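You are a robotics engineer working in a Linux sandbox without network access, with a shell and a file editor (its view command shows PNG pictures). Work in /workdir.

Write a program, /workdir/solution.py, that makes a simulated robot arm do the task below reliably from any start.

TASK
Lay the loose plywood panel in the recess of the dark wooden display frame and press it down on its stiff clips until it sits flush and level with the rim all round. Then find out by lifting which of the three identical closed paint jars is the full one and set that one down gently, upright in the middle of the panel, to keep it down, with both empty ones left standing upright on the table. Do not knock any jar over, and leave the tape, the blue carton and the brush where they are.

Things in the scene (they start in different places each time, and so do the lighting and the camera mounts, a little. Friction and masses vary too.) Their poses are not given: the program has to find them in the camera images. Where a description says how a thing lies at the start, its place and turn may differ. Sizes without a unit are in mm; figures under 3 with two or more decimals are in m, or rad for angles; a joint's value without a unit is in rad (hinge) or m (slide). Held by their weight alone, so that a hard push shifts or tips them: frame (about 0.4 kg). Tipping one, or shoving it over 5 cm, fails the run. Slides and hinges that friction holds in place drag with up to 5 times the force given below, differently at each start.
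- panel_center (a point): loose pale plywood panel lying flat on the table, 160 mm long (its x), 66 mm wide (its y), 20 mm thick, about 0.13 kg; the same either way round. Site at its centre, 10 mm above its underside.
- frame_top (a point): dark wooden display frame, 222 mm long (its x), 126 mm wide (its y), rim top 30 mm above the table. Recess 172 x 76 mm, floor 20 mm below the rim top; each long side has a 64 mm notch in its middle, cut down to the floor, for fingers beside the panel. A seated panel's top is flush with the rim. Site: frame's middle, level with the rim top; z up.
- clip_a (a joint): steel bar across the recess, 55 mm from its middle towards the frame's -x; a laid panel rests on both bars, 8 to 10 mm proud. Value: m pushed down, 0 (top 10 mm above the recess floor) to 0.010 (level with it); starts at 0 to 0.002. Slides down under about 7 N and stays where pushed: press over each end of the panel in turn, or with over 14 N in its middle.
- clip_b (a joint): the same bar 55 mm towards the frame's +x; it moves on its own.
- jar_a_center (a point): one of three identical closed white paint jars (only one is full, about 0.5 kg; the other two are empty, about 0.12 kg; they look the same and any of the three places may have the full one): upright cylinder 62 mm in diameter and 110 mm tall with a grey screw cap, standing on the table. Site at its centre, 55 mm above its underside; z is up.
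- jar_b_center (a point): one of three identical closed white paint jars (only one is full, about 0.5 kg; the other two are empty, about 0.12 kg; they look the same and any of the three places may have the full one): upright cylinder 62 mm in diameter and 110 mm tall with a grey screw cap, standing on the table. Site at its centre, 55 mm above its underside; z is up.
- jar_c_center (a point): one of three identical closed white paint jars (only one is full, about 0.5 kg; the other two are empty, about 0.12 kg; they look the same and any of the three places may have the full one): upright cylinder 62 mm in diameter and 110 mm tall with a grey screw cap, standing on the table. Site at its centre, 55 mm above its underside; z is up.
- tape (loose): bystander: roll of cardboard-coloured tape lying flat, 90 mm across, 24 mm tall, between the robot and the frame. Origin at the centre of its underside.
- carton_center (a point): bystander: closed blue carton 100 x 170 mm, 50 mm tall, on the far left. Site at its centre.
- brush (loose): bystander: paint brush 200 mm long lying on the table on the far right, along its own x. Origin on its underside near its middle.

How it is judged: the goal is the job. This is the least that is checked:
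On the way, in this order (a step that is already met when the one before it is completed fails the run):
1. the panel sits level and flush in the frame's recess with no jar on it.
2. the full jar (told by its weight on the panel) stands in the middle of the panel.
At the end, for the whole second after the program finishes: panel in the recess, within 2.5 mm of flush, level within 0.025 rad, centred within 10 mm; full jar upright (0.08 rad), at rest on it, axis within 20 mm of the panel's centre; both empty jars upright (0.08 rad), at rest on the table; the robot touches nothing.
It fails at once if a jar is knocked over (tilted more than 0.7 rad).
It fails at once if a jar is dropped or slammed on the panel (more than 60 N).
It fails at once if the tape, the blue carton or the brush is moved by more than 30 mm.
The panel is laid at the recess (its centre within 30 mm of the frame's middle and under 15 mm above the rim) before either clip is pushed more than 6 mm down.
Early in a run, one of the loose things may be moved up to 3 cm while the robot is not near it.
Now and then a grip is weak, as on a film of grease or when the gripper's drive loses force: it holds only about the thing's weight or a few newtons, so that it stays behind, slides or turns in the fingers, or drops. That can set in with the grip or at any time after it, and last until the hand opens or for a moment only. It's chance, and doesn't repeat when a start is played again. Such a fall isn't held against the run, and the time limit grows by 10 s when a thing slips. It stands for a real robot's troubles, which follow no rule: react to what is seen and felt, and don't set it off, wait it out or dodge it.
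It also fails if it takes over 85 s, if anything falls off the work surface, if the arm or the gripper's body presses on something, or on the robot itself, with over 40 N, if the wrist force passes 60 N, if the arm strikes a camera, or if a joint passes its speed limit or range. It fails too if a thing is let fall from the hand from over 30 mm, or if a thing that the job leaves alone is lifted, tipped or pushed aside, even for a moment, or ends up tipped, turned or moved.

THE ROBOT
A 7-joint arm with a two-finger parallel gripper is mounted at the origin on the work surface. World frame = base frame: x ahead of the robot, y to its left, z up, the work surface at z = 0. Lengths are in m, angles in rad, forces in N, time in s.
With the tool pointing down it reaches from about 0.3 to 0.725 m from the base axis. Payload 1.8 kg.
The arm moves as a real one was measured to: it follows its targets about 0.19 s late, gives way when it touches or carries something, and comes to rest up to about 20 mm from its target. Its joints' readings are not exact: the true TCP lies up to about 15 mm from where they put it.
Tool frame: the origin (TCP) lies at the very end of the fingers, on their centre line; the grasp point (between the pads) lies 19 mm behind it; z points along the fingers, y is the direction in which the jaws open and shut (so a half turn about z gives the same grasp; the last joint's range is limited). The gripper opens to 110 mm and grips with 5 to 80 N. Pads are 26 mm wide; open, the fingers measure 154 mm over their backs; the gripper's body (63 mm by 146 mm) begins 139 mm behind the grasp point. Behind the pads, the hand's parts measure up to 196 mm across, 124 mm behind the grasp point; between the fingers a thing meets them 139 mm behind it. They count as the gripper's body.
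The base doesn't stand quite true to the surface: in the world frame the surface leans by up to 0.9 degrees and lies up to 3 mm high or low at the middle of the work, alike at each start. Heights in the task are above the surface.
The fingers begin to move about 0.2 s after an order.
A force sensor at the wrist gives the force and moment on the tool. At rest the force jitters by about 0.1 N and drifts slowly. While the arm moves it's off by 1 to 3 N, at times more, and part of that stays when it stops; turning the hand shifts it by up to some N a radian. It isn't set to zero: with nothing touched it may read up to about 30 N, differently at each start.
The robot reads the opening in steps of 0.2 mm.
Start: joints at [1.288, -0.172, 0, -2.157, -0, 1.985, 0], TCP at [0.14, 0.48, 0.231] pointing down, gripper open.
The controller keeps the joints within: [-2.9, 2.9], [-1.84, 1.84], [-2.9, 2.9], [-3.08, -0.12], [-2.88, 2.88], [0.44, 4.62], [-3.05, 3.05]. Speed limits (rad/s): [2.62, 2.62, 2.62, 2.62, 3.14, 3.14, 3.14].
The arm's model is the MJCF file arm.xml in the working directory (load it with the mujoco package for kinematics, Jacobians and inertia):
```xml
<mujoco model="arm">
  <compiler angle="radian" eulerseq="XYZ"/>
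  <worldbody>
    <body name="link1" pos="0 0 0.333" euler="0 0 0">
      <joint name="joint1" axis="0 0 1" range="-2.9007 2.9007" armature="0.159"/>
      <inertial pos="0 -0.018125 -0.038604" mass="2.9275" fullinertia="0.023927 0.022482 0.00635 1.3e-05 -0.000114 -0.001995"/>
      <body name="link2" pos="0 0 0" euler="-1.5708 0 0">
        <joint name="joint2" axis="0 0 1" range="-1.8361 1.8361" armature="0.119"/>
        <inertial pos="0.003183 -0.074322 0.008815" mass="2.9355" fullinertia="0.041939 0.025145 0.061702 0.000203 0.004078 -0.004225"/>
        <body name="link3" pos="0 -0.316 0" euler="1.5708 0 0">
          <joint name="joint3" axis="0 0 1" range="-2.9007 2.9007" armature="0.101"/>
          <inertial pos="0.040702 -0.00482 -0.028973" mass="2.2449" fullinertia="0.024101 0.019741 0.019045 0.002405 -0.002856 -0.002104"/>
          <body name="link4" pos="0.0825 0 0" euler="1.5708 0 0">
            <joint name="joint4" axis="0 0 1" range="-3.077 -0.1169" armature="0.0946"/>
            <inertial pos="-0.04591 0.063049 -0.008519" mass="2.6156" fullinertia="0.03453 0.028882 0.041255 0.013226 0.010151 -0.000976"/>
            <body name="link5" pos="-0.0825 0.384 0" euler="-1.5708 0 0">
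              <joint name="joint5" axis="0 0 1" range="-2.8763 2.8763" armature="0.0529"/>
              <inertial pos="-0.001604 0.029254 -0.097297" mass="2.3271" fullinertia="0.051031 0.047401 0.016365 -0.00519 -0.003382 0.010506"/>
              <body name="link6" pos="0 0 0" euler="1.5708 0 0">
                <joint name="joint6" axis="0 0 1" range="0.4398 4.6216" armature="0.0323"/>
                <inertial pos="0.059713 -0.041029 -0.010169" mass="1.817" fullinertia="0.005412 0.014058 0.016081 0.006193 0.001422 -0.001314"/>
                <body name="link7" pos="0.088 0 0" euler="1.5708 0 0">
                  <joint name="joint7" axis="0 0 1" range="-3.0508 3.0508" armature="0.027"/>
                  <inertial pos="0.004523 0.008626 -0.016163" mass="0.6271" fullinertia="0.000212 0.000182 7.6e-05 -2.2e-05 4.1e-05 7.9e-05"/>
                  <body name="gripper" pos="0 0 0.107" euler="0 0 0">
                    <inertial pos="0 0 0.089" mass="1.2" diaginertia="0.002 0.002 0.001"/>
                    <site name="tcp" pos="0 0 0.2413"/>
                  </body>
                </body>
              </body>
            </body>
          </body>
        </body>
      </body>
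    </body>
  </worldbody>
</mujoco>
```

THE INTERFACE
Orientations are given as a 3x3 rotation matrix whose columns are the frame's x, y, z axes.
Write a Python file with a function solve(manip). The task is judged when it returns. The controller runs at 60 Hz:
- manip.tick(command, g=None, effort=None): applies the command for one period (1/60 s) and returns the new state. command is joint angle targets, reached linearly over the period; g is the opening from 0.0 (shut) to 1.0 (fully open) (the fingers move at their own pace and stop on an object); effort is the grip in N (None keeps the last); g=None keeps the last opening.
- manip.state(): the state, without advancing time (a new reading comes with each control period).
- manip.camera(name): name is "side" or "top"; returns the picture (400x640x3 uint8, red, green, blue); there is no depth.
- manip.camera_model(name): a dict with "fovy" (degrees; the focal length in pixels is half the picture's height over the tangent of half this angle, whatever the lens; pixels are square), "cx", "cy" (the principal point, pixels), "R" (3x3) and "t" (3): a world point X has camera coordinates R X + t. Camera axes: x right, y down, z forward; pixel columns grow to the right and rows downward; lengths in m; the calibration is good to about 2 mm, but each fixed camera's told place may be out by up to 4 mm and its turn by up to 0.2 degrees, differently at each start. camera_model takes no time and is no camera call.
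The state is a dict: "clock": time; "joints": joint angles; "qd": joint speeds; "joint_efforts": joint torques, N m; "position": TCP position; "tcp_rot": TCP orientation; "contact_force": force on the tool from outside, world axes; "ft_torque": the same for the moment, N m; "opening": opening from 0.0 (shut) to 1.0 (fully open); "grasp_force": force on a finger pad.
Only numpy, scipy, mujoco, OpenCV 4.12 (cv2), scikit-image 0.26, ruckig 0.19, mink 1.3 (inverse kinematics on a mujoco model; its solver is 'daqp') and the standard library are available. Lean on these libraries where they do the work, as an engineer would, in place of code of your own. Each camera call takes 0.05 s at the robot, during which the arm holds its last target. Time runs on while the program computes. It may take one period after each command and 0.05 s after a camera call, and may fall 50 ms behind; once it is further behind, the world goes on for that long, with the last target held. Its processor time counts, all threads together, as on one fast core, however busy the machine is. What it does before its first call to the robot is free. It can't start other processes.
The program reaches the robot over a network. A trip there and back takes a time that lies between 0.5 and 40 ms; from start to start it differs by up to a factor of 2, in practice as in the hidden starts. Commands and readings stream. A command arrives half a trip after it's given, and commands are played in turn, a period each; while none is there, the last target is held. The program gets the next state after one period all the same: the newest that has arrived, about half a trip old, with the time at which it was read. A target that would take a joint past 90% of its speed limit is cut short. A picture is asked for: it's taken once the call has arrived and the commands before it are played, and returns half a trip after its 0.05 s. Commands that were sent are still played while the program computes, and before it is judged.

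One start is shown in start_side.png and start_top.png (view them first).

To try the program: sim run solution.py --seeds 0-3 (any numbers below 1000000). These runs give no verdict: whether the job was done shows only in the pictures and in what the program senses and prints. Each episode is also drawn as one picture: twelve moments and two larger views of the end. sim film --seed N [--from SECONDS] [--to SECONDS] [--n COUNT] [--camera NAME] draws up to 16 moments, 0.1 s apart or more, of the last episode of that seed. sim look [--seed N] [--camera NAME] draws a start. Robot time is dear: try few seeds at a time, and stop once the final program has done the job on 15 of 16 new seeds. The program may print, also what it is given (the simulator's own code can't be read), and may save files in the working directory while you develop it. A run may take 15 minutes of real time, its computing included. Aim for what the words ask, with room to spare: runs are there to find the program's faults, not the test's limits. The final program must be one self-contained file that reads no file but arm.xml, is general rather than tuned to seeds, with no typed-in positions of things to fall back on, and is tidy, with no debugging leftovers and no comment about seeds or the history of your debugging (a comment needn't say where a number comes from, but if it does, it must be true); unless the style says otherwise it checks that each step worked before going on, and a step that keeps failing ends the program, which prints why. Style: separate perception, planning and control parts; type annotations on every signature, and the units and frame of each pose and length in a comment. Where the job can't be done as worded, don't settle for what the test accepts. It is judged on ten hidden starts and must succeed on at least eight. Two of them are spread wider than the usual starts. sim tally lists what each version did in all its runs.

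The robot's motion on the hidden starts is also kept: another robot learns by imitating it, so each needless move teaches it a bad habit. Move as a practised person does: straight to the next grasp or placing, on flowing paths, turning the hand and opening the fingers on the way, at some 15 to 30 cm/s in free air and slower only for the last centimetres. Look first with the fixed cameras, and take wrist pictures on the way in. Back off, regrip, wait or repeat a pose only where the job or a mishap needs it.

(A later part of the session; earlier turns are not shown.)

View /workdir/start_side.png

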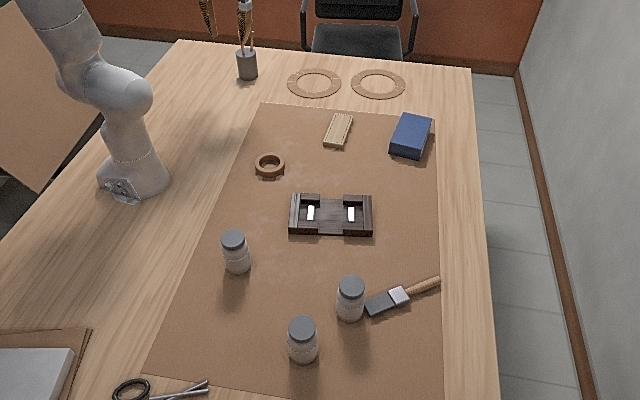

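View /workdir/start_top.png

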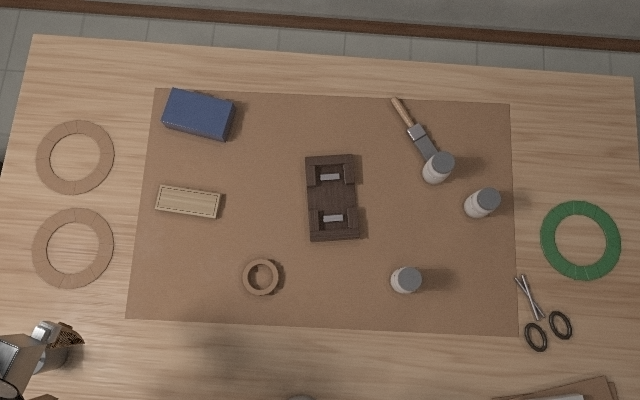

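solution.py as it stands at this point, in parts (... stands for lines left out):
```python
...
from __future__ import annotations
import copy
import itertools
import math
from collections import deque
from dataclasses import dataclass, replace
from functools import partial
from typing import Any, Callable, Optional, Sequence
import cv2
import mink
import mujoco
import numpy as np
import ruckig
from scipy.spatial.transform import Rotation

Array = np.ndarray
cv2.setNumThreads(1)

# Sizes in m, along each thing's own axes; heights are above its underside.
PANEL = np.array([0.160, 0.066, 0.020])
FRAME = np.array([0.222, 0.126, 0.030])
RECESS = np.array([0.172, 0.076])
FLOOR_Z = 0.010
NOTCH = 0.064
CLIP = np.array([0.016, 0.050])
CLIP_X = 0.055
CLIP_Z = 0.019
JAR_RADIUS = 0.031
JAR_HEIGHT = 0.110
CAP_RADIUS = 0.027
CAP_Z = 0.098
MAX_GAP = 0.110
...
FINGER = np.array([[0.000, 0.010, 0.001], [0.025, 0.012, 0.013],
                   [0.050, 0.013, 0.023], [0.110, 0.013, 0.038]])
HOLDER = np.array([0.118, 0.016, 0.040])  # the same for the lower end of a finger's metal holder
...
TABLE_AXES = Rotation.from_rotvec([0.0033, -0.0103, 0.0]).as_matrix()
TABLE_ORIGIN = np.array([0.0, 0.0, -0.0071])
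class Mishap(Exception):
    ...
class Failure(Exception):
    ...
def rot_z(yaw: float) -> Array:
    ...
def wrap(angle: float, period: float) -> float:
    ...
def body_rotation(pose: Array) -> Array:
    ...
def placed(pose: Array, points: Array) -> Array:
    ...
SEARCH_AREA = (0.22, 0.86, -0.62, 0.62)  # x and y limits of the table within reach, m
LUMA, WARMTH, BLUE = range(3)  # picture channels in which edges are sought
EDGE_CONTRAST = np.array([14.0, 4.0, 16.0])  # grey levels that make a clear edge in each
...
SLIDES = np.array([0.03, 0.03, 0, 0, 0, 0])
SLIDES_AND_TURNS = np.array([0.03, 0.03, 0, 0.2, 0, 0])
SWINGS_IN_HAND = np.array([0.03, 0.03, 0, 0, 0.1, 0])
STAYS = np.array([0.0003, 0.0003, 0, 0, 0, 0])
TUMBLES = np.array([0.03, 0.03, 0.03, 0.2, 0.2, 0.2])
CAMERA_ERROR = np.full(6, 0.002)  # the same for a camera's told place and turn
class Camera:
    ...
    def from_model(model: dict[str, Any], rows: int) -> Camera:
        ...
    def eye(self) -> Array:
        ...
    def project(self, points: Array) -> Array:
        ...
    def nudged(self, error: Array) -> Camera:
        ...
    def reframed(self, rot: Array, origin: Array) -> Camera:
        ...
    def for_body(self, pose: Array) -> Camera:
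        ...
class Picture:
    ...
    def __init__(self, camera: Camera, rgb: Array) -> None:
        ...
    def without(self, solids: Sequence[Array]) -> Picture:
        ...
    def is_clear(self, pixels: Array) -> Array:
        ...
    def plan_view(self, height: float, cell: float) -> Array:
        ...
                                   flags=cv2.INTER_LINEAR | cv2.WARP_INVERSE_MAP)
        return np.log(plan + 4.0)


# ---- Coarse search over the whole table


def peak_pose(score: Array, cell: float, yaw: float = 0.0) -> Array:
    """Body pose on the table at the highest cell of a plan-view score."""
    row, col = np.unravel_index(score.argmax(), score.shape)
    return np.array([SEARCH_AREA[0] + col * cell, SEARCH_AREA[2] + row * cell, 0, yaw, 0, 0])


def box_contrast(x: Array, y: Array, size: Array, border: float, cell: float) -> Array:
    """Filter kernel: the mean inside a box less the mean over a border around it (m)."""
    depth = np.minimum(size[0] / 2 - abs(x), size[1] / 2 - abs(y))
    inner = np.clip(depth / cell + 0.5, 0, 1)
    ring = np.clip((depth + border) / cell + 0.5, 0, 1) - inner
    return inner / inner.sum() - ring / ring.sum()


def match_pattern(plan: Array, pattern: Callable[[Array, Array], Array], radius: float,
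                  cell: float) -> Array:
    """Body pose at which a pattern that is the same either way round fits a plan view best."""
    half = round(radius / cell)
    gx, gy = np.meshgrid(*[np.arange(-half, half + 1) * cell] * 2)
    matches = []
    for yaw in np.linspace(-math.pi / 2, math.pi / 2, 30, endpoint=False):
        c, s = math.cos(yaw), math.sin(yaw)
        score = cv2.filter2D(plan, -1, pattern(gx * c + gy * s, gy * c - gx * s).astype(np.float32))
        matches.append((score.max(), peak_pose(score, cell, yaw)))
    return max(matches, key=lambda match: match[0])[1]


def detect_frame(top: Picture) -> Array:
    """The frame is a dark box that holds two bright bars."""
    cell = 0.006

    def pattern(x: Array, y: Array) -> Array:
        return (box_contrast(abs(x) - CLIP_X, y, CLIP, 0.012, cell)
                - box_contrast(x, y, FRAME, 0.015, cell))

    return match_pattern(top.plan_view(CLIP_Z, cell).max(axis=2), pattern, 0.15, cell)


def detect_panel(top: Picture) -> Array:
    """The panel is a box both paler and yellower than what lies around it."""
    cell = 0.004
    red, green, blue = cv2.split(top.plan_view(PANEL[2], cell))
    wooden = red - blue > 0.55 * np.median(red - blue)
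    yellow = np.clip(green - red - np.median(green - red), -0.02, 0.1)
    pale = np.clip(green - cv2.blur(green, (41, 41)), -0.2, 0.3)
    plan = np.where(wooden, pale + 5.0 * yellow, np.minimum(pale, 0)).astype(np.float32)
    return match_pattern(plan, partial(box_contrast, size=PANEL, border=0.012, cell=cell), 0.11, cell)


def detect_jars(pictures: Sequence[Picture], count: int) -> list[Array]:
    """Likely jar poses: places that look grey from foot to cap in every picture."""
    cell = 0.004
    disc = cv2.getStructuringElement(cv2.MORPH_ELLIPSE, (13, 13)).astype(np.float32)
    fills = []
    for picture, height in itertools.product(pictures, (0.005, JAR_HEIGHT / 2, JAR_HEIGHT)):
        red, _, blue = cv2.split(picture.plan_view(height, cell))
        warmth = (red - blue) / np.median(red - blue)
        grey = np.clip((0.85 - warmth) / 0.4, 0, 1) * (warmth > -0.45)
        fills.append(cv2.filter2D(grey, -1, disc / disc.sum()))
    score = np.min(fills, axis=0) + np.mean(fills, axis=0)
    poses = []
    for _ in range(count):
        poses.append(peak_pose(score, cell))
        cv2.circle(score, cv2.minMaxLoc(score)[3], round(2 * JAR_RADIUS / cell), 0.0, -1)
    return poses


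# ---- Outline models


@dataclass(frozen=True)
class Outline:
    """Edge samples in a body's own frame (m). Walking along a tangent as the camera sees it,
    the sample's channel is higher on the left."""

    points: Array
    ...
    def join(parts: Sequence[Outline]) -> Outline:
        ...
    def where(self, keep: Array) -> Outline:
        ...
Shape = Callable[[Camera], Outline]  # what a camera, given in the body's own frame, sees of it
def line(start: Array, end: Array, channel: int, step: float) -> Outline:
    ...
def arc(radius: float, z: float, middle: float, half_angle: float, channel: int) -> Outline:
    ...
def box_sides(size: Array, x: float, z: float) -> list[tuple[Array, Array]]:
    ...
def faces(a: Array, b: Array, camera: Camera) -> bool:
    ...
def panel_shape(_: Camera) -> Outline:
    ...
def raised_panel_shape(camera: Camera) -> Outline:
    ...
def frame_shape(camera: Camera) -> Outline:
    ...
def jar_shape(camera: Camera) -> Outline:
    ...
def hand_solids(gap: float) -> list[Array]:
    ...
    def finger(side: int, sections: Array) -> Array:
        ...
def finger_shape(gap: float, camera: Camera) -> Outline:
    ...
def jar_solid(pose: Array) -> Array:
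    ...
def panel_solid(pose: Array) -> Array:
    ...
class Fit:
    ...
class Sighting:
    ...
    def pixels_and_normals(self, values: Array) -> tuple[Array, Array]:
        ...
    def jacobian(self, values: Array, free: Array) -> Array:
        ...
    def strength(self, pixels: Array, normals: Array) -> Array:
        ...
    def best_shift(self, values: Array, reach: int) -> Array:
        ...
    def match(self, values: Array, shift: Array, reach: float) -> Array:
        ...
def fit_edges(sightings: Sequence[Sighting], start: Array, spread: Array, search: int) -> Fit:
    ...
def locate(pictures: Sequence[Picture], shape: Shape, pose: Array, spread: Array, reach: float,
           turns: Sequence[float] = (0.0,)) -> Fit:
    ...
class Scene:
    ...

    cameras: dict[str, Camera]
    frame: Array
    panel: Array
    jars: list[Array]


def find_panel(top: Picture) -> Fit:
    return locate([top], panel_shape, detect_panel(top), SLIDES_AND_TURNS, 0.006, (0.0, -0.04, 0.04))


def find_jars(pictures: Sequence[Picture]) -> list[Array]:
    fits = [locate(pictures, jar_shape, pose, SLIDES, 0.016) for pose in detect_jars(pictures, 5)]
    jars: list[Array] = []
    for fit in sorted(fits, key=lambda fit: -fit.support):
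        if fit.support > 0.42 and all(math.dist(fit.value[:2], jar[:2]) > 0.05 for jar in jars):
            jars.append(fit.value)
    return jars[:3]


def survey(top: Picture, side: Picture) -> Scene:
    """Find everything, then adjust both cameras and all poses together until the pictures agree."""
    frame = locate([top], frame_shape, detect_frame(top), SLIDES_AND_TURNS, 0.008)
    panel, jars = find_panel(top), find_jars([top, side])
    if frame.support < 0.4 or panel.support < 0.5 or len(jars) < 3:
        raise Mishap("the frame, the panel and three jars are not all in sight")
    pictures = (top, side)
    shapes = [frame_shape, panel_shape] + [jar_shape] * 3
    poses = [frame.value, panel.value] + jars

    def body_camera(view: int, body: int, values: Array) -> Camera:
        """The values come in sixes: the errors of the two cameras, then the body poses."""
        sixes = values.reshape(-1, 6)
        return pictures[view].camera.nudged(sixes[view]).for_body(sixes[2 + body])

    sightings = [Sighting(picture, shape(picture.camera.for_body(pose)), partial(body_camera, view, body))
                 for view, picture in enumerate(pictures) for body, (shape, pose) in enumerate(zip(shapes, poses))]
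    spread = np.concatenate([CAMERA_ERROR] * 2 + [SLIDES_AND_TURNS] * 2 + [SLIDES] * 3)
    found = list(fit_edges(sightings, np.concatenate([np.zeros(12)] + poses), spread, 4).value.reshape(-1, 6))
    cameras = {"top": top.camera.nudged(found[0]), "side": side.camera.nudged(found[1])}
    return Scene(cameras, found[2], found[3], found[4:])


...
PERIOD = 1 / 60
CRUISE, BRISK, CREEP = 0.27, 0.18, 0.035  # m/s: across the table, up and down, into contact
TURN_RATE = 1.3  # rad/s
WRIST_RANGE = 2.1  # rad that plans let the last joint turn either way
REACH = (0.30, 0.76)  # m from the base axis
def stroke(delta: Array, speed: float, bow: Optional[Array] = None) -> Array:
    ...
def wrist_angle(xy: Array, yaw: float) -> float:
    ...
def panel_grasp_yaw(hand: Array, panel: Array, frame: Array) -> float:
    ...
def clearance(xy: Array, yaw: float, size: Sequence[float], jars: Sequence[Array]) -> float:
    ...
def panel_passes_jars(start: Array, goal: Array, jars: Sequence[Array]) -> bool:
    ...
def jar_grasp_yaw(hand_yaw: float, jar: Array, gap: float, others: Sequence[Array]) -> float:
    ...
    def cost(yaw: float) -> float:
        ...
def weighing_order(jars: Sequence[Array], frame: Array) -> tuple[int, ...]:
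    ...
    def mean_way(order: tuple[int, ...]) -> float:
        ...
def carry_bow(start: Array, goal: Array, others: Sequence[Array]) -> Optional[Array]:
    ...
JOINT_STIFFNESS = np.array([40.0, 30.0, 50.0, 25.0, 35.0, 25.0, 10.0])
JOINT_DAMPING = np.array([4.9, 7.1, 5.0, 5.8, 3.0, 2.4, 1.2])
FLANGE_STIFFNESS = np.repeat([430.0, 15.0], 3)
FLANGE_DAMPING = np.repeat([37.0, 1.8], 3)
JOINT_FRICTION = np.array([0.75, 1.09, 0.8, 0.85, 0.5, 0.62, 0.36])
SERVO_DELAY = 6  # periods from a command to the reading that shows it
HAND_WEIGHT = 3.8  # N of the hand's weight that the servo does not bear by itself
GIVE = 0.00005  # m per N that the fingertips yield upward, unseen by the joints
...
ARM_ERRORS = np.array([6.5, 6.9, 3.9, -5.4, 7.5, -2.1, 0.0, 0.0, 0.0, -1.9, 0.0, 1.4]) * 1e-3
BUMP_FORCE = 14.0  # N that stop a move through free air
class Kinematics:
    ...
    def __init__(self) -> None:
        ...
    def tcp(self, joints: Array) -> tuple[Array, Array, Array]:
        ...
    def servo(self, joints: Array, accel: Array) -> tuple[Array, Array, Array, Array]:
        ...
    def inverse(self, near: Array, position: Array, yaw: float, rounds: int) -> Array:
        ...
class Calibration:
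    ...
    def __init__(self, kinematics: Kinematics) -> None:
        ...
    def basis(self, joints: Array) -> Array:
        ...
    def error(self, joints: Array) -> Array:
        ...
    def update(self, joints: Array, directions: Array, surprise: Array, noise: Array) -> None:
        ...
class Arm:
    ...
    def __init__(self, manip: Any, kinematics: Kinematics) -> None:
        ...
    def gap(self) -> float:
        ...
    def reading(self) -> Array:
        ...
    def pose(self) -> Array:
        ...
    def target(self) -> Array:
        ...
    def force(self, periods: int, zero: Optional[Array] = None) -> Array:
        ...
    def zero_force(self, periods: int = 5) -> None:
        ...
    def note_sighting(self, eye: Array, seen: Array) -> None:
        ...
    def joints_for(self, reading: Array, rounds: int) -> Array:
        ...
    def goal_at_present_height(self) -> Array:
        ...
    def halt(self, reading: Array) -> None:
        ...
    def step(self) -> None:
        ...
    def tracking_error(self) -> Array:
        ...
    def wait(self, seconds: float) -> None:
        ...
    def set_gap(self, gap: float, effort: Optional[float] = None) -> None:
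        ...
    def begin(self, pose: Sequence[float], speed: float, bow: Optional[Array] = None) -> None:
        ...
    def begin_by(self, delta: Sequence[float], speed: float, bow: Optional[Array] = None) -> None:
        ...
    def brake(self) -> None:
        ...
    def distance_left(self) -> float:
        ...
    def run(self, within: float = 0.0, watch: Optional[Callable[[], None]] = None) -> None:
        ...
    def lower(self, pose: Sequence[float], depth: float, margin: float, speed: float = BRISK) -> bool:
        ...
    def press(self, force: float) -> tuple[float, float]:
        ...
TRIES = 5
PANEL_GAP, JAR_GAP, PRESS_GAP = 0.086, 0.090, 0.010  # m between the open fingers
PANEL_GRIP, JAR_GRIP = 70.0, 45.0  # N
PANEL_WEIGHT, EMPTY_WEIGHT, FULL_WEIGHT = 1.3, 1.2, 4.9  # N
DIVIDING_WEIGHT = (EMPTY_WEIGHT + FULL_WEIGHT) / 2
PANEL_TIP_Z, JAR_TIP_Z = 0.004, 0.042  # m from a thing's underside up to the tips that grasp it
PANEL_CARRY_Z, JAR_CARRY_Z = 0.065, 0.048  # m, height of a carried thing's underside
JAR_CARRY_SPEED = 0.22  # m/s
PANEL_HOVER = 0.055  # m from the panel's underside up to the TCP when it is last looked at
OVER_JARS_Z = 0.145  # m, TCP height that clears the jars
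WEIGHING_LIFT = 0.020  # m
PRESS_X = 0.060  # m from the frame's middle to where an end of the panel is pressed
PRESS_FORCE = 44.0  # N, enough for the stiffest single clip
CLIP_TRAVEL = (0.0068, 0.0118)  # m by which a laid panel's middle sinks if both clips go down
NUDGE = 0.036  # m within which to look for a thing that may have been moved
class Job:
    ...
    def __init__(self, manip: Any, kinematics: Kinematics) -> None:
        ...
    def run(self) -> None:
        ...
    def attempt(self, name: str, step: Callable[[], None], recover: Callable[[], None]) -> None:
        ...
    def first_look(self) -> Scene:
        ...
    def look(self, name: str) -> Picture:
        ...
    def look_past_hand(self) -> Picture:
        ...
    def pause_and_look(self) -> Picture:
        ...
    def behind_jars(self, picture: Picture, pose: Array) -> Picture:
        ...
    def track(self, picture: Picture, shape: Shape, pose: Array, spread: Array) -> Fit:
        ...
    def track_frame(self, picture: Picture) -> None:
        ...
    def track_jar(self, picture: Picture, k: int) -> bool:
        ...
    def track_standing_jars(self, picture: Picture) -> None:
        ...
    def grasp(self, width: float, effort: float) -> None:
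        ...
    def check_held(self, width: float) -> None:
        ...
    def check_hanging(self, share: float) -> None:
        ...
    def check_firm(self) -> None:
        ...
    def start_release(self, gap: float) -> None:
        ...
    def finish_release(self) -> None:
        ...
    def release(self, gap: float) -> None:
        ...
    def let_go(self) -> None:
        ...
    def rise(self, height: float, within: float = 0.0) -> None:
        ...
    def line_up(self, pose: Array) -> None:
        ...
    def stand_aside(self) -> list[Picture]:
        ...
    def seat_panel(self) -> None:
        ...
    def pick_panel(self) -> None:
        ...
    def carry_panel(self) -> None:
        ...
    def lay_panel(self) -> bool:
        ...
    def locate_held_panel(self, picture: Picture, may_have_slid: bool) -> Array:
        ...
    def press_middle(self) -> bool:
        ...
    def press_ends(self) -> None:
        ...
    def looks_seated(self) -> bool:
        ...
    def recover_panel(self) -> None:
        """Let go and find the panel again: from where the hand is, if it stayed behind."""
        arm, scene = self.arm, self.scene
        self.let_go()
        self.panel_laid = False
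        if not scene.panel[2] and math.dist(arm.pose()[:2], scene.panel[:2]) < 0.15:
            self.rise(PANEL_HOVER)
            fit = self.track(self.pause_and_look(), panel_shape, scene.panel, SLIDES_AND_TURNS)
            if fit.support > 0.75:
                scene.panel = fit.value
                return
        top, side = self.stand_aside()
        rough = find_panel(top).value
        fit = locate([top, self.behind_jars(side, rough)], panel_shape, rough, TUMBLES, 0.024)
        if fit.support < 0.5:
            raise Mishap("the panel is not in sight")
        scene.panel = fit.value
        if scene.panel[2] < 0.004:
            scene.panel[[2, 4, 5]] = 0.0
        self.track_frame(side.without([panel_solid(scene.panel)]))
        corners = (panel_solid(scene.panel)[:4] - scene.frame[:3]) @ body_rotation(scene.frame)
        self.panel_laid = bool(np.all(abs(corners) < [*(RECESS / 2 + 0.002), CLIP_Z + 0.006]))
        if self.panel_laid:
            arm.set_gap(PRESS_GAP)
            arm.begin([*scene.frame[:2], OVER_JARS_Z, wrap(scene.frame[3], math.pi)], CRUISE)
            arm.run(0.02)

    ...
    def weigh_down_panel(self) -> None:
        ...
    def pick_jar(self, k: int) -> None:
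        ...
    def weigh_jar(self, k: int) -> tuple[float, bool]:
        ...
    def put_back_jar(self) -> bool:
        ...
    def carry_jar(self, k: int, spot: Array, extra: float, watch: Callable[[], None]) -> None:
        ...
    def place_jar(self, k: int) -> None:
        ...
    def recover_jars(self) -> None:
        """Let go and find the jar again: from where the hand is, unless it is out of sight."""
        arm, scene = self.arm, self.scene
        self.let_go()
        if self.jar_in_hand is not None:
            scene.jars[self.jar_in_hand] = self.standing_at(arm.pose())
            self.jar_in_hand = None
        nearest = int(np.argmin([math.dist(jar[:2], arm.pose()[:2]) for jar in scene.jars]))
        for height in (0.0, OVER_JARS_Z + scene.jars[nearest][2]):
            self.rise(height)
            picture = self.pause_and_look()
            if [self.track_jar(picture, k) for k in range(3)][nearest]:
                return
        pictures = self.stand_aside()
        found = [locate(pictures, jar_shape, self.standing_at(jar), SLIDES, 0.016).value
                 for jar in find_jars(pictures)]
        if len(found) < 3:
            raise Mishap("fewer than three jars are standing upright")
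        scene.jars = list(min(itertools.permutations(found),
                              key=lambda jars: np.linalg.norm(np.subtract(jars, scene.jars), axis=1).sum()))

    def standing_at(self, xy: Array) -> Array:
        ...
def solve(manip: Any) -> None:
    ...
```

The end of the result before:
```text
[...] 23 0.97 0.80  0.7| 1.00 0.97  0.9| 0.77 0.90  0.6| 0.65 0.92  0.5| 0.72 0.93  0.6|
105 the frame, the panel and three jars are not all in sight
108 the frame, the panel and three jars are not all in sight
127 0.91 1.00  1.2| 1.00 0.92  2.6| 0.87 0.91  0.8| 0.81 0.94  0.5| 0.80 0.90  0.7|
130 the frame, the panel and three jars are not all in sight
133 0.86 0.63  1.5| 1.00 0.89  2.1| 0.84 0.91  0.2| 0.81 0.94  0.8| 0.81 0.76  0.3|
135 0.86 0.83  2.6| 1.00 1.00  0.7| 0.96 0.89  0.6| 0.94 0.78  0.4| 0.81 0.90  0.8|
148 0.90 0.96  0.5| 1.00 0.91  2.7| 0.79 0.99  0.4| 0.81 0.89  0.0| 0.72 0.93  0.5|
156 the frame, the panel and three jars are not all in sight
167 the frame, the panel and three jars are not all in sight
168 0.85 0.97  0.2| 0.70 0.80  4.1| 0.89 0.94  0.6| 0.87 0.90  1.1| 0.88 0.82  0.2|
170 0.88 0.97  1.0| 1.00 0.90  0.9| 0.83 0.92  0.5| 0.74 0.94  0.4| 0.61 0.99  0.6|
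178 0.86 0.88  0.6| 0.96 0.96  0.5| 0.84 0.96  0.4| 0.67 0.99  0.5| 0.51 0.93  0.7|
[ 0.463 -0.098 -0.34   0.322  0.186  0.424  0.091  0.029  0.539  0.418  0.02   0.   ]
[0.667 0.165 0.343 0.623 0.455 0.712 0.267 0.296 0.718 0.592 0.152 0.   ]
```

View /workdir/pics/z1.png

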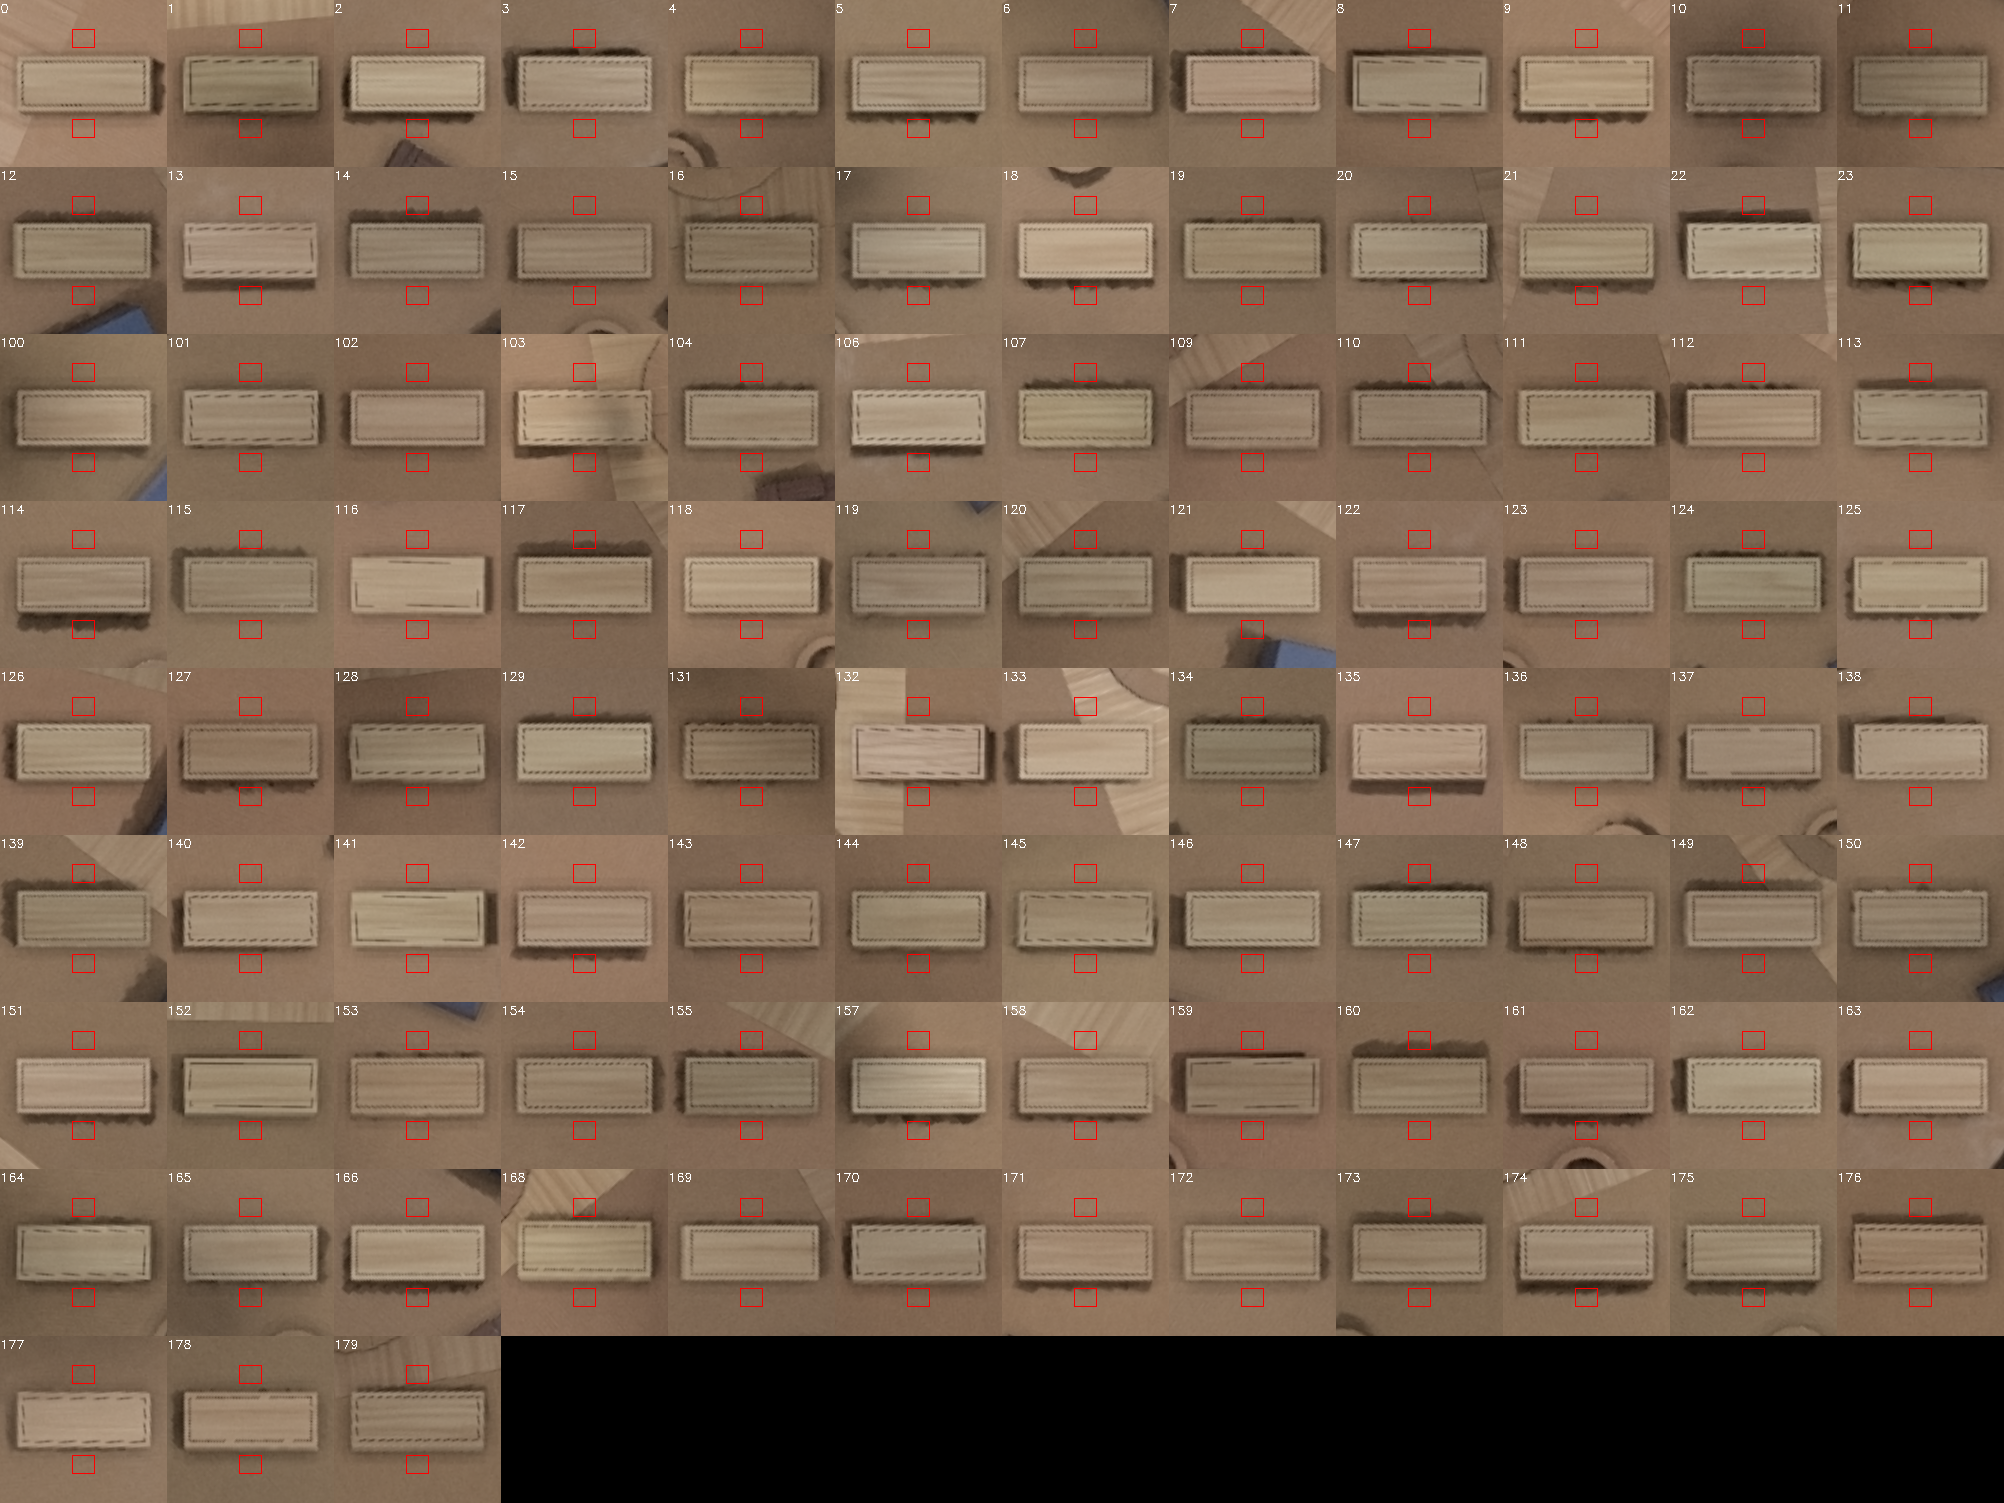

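```bash
cd /workdir; cat > dev/t6.py <<'E'
import sys,pickle; sys.path.insert(0,".")
from solution import *
np.set_printoptions(precision=3,suppress=True,linewidth=200)
T=[]
for s in sys.argv[1:]:
    d=pickle.load(open(f"data/s_{s}.pkl","rb"))
    P=[Picture(Camera.from_model(d[c+"_m"],400),d[c]) for c in("top","side")]
    print(s,locate(P[:1],frame_shape,detect_frame(P[0]),SLIDES_AND_TURNS,.008),find_panel(P[0]))
    for j in detect_jars(P,5): print("   ",j[:2],locate(P,jar_shape,j,SLIDES,.016).support)
    T.append(np.vstack([d["top"],d["side"]]))
while len(T)%3: T.append(0*T[0])
cv2.imwrite("pics/z1.png",np.vstack([np.hstack(T[r:r+3]) for r in range(0,len(T),3)])[...,::-1])
E
python dev/t6.py 105 108 130 156 167 168
```

View /workdir/pics/z1.png

```text
105 Fit(value=array([0.6  , 0.058, 0.   , 0.003, 0.   , 0.   ]), support=0.7173649216232515) Fit(value=array([ 0.491,  0.239,  0.   , -1.613,  0.   ,  0.   ]), support=1.0)
    [ 0.52  -0.232] 0.4134861052864128
    [ 0.54  -0.132] 0.5314045250415802
    [ 0.564 -0.62 ] 0.3175253730917734
    [ 0.564 -0.296] 0.4776912743136996
    [ 0.424 -0.616] 0.14632107837805672
108 Fit(value=array([ 0.528, -0.039,  0.   ,  0.027,  0.   ,  0.   ]), support=0.9962846298920942) Fit(value=array([0.528, 0.058, 0.   , 0.022, 0.   , 0.   ]), support=0.4905766419001988)
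    [ 0.388 -0.216] 0.5982511672708724
    [ 0.556 -0.62 ] 0.26607723344886114
    [ 0.512 -0.324] 0.5407018396589491
    [ 0.612 -0.296] 0.5245846493376626
    [ 0.428 -0.616] 0.2029350202471491
130 Fit(value=array([ 0.579,  0.033,  0.   , -0.063,  0.   ,  0.   ]), support=0.8585069653700713) Fit(value=array([0.379, 0.258, 0.   , 1.055, 0.   , 0.   ]), support=1.0)
    [ 0.56 -0.62] 0.2933157374934544
    [ 0.508 -0.092] 0.6348141715640113
    [ 0.424 -0.62 ] 0.1678488693303532
    [ 0.516 -0.572] 0.16140832650941705
    [ 0.592 -0.212] 0.582901656627655
156 Fit(value=array([ 0.619,  0.11 ,  0.   , -0.298,  0.   ,  0.   ]), support=0.9415375191290505) Fit(value=array([ 0.213, -0.455,  0.   , -1.543,  0.   ,  0.   ]), support=0.4780309930139658)
    [ 0.548 -0.076] 0.7295723789268069
    [ 0.56 -0.62] 0.3226305646674027
    [ 0.504 -0.26 ] 0.6713668311399127
    [ 0.556 -0.448] 0.6710450086328719
    [ 0.428 -0.612] 0.1713583628454852
167 Fit(value=array([ 0.669,  0.003,  0.   , -0.242,  0.   ,  0.   ]), support=0.8185687545968705) Fit(value=array([ 0.853,  0.301,  0.   , -1.523,  0.   ,  0.   ]), support=0.40953358338803664)
    [ 0.544 -0.244] 0.7130683097574446
    [ 0.596 -0.14 ] 0.7046025296052297
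    [ 0.484 -0.456] 0.7141835490862528
    [ 0.56 -0.62] 0.2993775769949905
    [ 0.624 -0.2  ] 0.20622951525544364
168 Fit(value=array([0.463, 0.11 , 0.   , 0.216, 0.   , 0.   ]), support=0.8514826357865535) Fit(value=array([ 0.446,  0.418,  0.   , -0.641,  0.   ,  0.   ]), support=0.6875)
    [ 0.544 -0.268] 0.9196973277462853
    [ 0.556 -0.62 ] 0.26796880009628476
    [ 0.596 -0.38 ] 0.8476956817838881
    [ 0.372 -0.292] 0.8741409877936045
    [ 0.428 -0.62 ] 0.219816288068181
```

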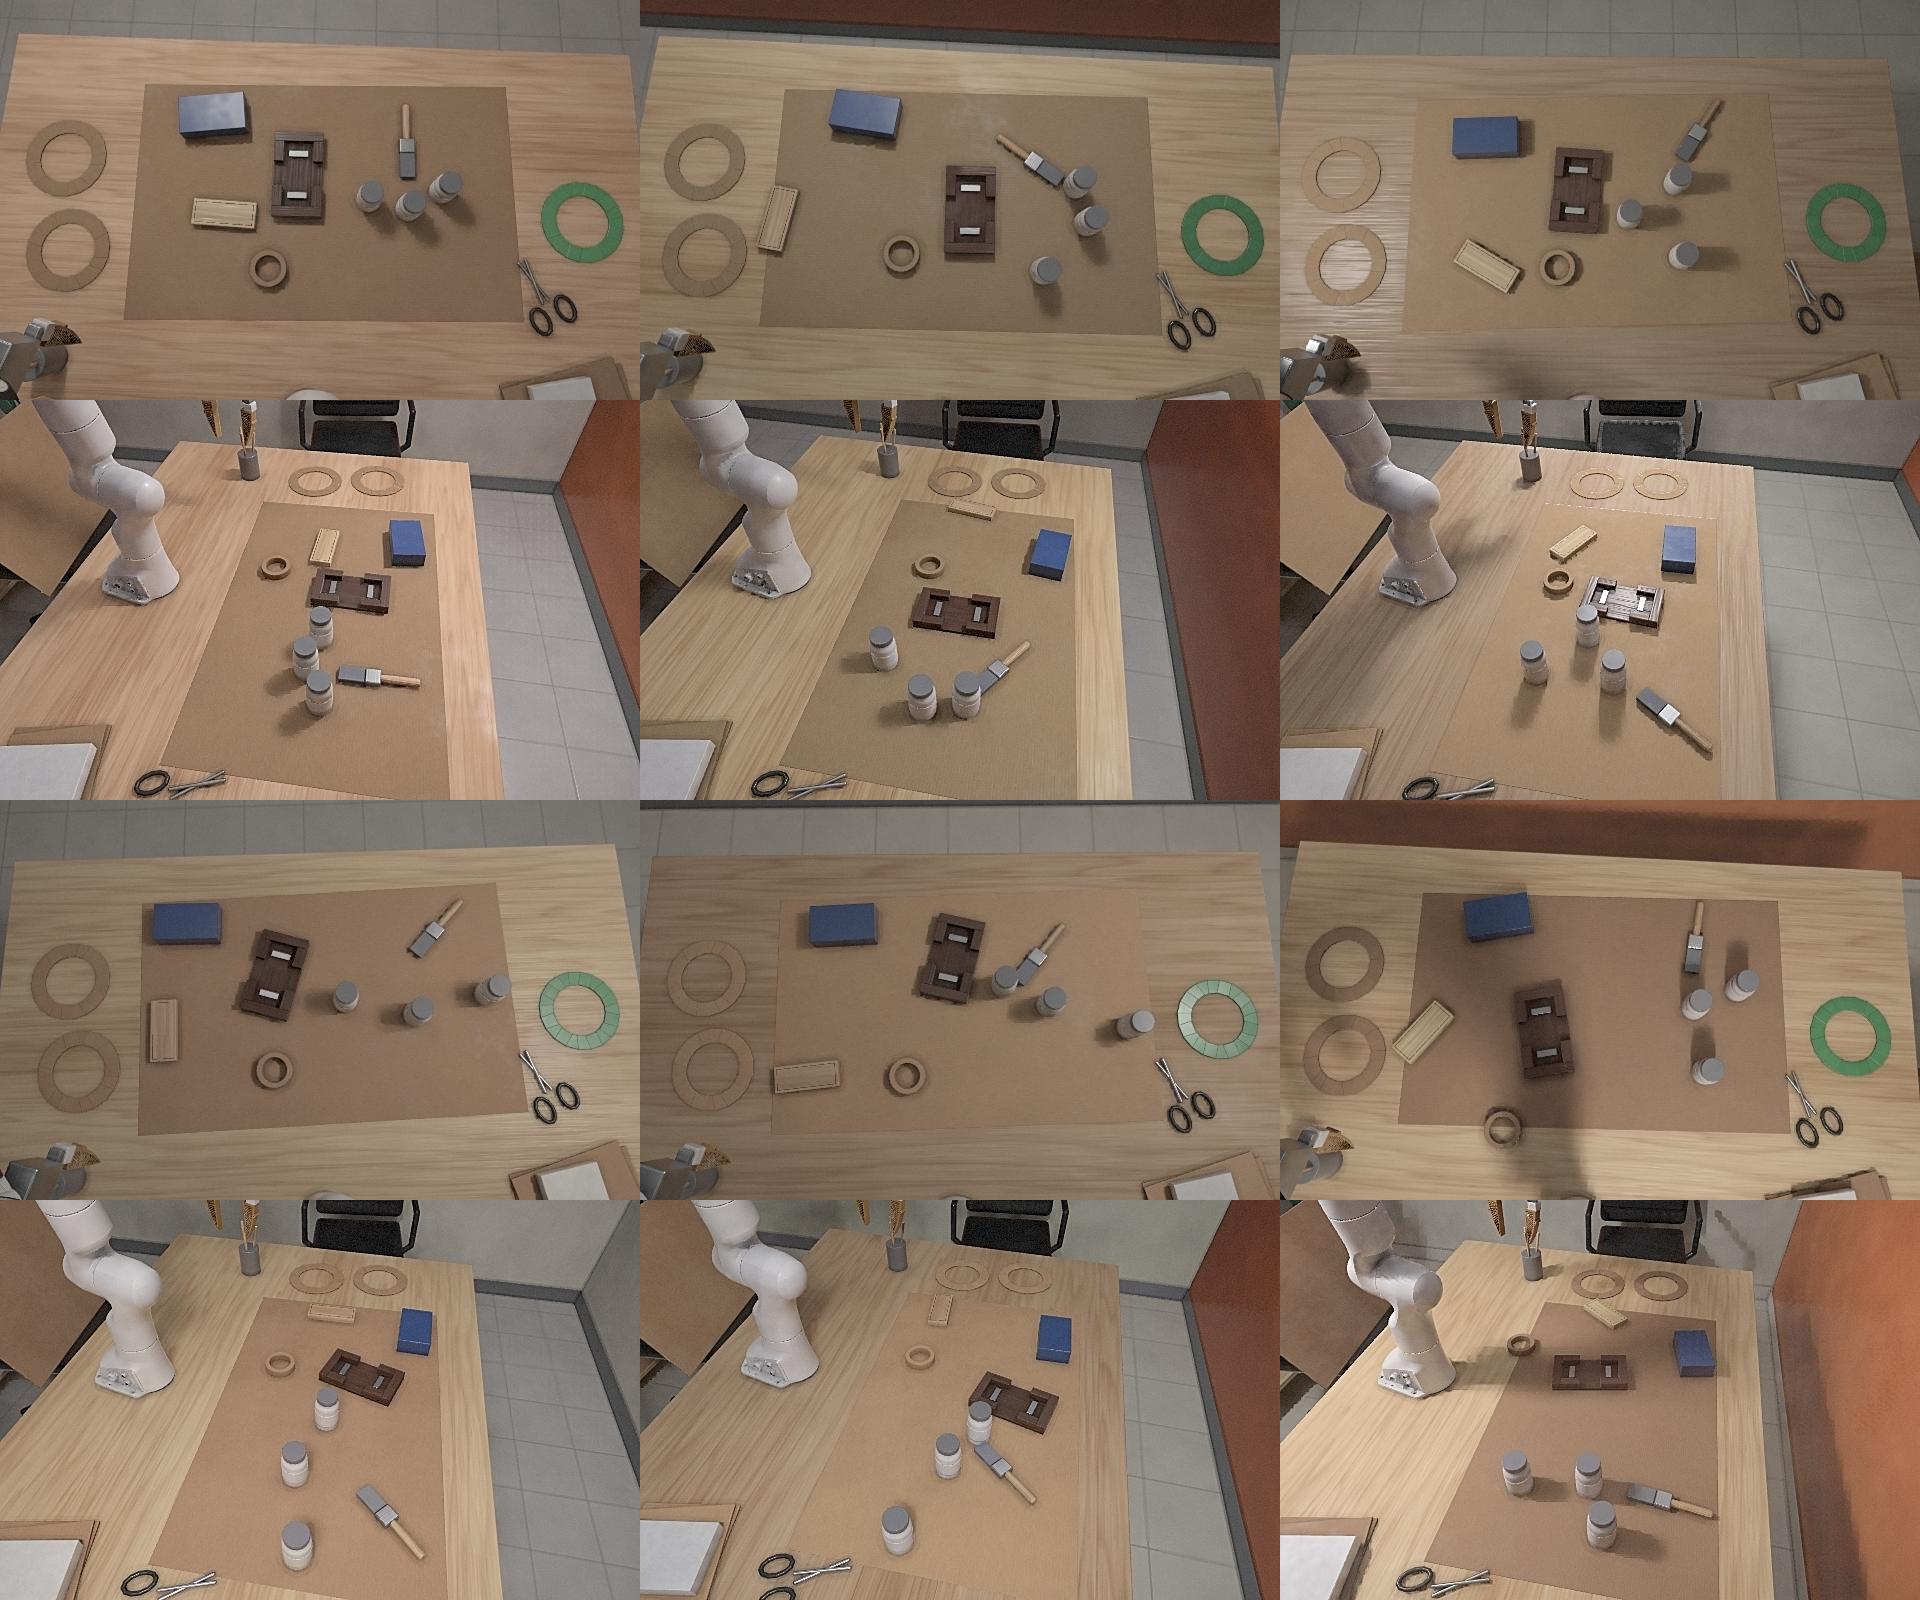

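```bash
cd /workdir; python - <<'E'
s=open("solution.py").read()
def rep(a,b):
    global s
    assert s.count(a)==1,(s.count(a),a); s=s.replace(a,b)
def cut(a,b,new):
    global s
    i=s.index(a); j=s.index(b,i); s=s[:i]+new+s[j:]
rep("FRAME = np.array([0.222","PANEL_LINE = np.array([0.147, 0.053])  # the dark rectangle drawn on the panel's top\nFRAME = np.array([0.222")
cut("def peak_pose","def box_contrast",'''def peak_poses(score: Array, yaws: Array, cell: float, count: int) -> list[Array]:
    """Body poses on the table at the highest well-separated cells of a plan-view score."""
    poses = []
    for _ in range(count):
        col, row = cv2.minMaxLoc(score)[3]
        poses.append(np.array([SEARCH_AREA[0] + col * cell, SEARCH_AREA[2] + row * cell, 0, yaws[row, col], 0, 0]))
        cv2.circle(score, (col, row), round(0.06 / cell), float(score.min()), -1)
    return poses


def box_depth(x: Array, y: Array, size: Array) -> Array:
    """How far (m) points lie inside a box centred on the origin."""
    return np.minimum(size[0] / 2 - abs(x), size[1] / 2 - abs(y))


''')
rep("    depth = np.minimum(size[0] / 2 - abs(x), size[1] / 2 - abs(y))\n    inner","    depth = box_depth(x, y, size)\n    inner")
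cut("def match_pattern","def detect_frame",'''def match_pattern(plan: Array, pattern: Callable[[Array, Array], Array], radius: float, cell: float,
                  count: int) -> list[Array]:
    """Body poses at which a pattern that is the same either way round fits a plan view best."""
    half = round(radius / cell)
    gx, gy = np.meshgrid(*[np.arange(-half, half + 1) * cell] * 2)
    yaws = np.linspace(-math.pi / 2, math.pi / 2, 36, endpoint=False)
    scores = np.array([cv2.filter2D(plan, -1, pattern(gx * c + gy * s, gy * c - gx * s).astype(np.float32))
                       for c, s in zip(np.cos(yaws), np.sin(yaws))])
    return peak_poses(scores.max(axis=0), yaws[scores.argmax(axis=0)], cell, count)


''')
rep("def detect_frame(top: Picture) -> Array:","def detect_frame(top: Picture) -> list[Array]:")
rep("pattern, 0.15, cell)","pattern, 0.15, cell, 2)")
cut("def detect_panel","def detect_jars",'''def detect_panel(top: Picture) -> list[Array]:
    """The panel bears a thin dark rectangle on an otherwise plain, fairly light top."""
    cell = 0.0035
    green = top.plan_view(PANEL[2], cell)[..., 1]
    lines = cv2.morphologyEx(green, cv2.MORPH_BLACKHAT, np.ones((3, 3), np.uint8))
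    light = green > np.median(green) - 0.5
    plan = np.where(light, np.clip(lines, 0.02, 0.12), 0.02).astype(np.float32)

    def pattern(x: Array, y: Array) -> Array:
        depth = box_depth(x, y, PANEL_LINE)
        on_line, within = np.exp(-(depth / 0.0035) ** 2), depth > 0.006
        return on_line / on_line.sum() - within / within.sum()

    return match_pattern(plan, pattern, 0.09, cell, 4)


''')
rep("        red, _, blue = cv2.split(picture.plan_view(height, cell))","        red, green, blue = cv2.split(picture.plan_view(height, cell))")
rep("np.clip((0.85 - warmth) / 0.4, 0, 1) * (warmth > -0.45)","np.clip((0.9 - warmth) / 0.4, 0, 1) * (warmth > -0.45) * (green < np.maximum(red, blue) + 0.06)")
cut("    poses = []\n    for _ in range(count):\n        poses.append(peak_pose(score, cell))","\n\n# ---- Outline","    return peak_poses(score, np.zeros_like(score), cell, count)\n")
cut("def find_panel","def survey",'''def find_flat(top: Picture, shape: Shape, guesses: Sequence[Array]) -> Fit:
    """The best fit of the frame or the panel among some guesses, the likeliest first."""
    fits = []
    for guess in guesses:
        fits.append(locate([top], shape, guess, SLIDES_AND_TURNS, 0.005, (0.0, -0.035, 0.035)))
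        if fits[-1].support > 0.65:
            break
    return max(fits, key=lambda fit: fit.support)


def find_jars(top: Picture, side: Picture) -> list[Array]:
    """Up to three jar poses. The top camera places a jar, the side camera may confirm it."""
    fits: list[Fit] = []
    for guess in detect_jars([top, side], 8):
        above = locate([top], jar_shape, guess, SLIDES, 0.018)
        aside = locate([side], jar_shape, above.value, SLIDES, 0.014)
        support = (above.support + max(aside.support, 0.3)) / 2
        if support > 0.48 and all(math.dist(above.value, fit.value) > 0.05 for fit in fits):
            fits.append(Fit(above.value, support))
        if sum(fit.support > 0.65 for fit in fits) == 3:
            break
    return [fit.value for fit in sorted(fits, key=lambda fit: -fit.support)[:3]]


''')
rep('''    frame = locate([top], frame_shape, detect_frame(top), SLIDES_AND_TURNS, 0.008)
    panel, jars = find_panel(top), find_jars([top, side])
''','''    frame = find_flat(top, frame_shape, detect_frame(top))
    panel = find_flat(top, panel_shape, detect_panel(top))
    jars = find_jars(top, side)
''')
rep("rough = find_panel(top).value","rough = find_flat(top, panel_shape, detect_panel(top)).value")
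rep("for jar in find_jars(pictures)]","for jar in find_jars(*pictures)]")
open("solution.py","w").write(s)
E
python dev/t5.py; cat > dev/t7.py <<'E'
import sys,pickle,time; sys.path.insert(0,".")
import solution as S
from solution import *
pp=S.peak_poses; sc=[]
def peak(score,y,c,n):
    o=score.copy(); r=pp(score,y,c,n); sc.append([o[round((p[1]+.62)/c),round((p[0]-.22)/c)] for p in r]); return r
S.peak_poses=peak; R=[]
for s in list(range(24))+list(range(100,180)):
    d=pickle.load(open(f"data/s_{s}.pkl","rb")); P=[Picture(Camera.from_model(d[c+"_m"],400),d[c]) for c in("top","side")]
    g=detect_panel(P[0]); su=[locate(P[:1],panel_shape,x,SLIDES_AND_TURNS,.005,(0,-.035,.035)).support for x in g]
    if sc[-1][0]<1.5*sc[-1][1] or su[0]<.8: print(s,np.round(sc[-1],3),np.round(su,2))
    R.append(max(su[1:]))
print("best false",np.sort(R)[-5:])
t=time.process_time(); survey(*P); print(time.process_time()-t)
E
python dev/t7.py
```

```text
10 0.66 0.99  1.0| 1.00 1.00  0.3| 0.92 0.85  0.6| 0.77 0.90  0.7| 0.77 0.78  0.2|
12 0.67 1.00  3.6| 0.87 0.93  0.7| 0.91 0.97  0.2| 0.89 0.97  0.7| 0.76 0.99  0.5|
16 0.90 0.99  0.8| 0.79 0.71  2.7| 0.74 0.96  0.9| 0.76 0.93  0.6| 0.74 0.90  0.3|
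108 1.00 0.98  1.4| 1.00 0.63  1.2| 0.84 0.90  1.0| 0.78 0.82  0.7| 0.82 0.76  0.8|
127 0.91 1.00  1.2| 1.00 0.92  2.6| 0.87 0.93  0.8| 0.80 0.96  0.6| 0.77 0.91  0.9|
133 0.86 0.64  1.5| 1.00 0.89  2.1| 0.84 0.91  0.2| 0.81 0.94  0.7| 0.80 0.76  0.4|
135 0.87 0.83  2.6| 1.00 1.00  0.7| 0.96 0.89  0.5| 0.81 0.89  0.8| 0.93 0.77  0.5|
148 0.90 0.96  0.5| 1.00 0.91  2.7| 0.83 0.99  0.6| 0.83 0.87  0.1| 0.73 0.94  0.6|
156 0.94 1.00  0.7| 0.68 0.96  3.8| 0.85 1.00  0.5| 0.85 0.97  0.5| 0.76 0.94  0.1|
167 0.82 0.95  0.7| 0.98 0.91  6.0| 0.94 1.00  0.3| 0.78 0.99  0.6| 0.85 0.86  1.0|
168 0.85 0.97  0.2| 0.70 0.80  4.0| 0.90 0.94  0.7| 0.89 0.90  1.0| 0.92 0.84  0.2|
170 0.88 0.97  1.0| 1.00 0.90  0.9| 0.83 0.92  0.4| 0.72 0.93  0.3| 0.61 0.97  0.5|
178 0.86 0.88  0.6| 0.96 0.96  0.5| 0.80 0.94  0.4| 0.66 0.99  0.4| 0.52 0.93  0.6|
[ 0.462 -0.098 -0.34   0.322  0.186  0.424  0.091  0.029  0.539  0.418  0.02   0.   ]
[0.667 0.166 0.343 0.623 0.455 0.712 0.267 0.296 0.718 0.592 0.152 0.   ]
3 [0.042 0.034 0.029 0.023] [1.   0.34 0.4  0.53]
5 [0.03  0.023 0.023 0.022] [1.   0.38 0.3  0.41]
11 [0.033 0.026 0.021 0.019] [0.93 0.32 0.42 0.4 ]
16 [0.042 0.024 0.023 0.021] [0.78 0.21 0.44 0.41]
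101 [0.036 0.024 0.024 0.021] [1.   0.36 0.36 0.41]
103 [0.033 0.024 0.022 0.019] [0.99 0.34 0.44 0.38]
105 [0.025 0.021 0.02  0.02 ] [1.   0.29 0.36 0.27]
109 [0.041 0.024 0.021 0.021] [0.75 0.34 0.42 0.38]
116 [0.028 0.023 0.023 0.022] [1.   0.29 0.42 0.32]
126 [0.032 0.025 0.024 0.021] [0.99 0.51 0.41 0.39]
128 [0.031 0.025 0.024 0.022] [0.99 0.38 0.39 0.29]
131 [0.032 0.022 0.021 0.02 ] [0.98 0.33 0.44 0.43]
132 [0.028 0.024 0.023 0.022] [1.   0.47 0.24 0.42]
141 [0.027 0.025 0.023 0.021] [1.   0.36 0.31 0.35]
145 [0.034 0.026 0.025 0.023] [1.   0.43 0.4  0.29]
146 [0.042 0.029 0.024 0.021] [1.   0.43 0.42 0.39]
147 [0.03  0.024 0.019 0.018] [1.   0.38 0.38 0.41]
150 [0.031 0.024 0.021 0.021] [1.   0.42 0.46 0.43]
152 [0.036 0.025 0.022 0.02 ] [0.98 0.31 0.3  0.39]
154 [0.036 0.028 0.026 0.025] [1.   0.42 0.44 0.61]
156 [0.023 0.021 0.02  0.019] [0.61 0.25 0.32 0.39]
159 [0.027 0.019 0.019 0.018] [1.   0.37 0.28 0.29]
164 [0.033 0.024 0.024 0.023] [1.   0.51 0.36 0.41]
167 [0.03  0.023 0.022 0.02 ] [0.98 0.47 0.35 0.55]
168 [0.037 0.023 0.023 0.023] [0.69 0.49 0.47 0.45]
174 [0.045 0.03  0.022 0.02 ] [1.   0.48 0.39 0.48]
177 [0.033 0.025 0.02  0.019] [1.   0.39 0.42 0.34]
179 [0.029 0.022 0.021 0.021] [0.51 0.43 0.28 0.34]
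best false [0.58632901 0.58877159 0.59997726 0.60887716 0.66813259]
0.3171018299999986
```

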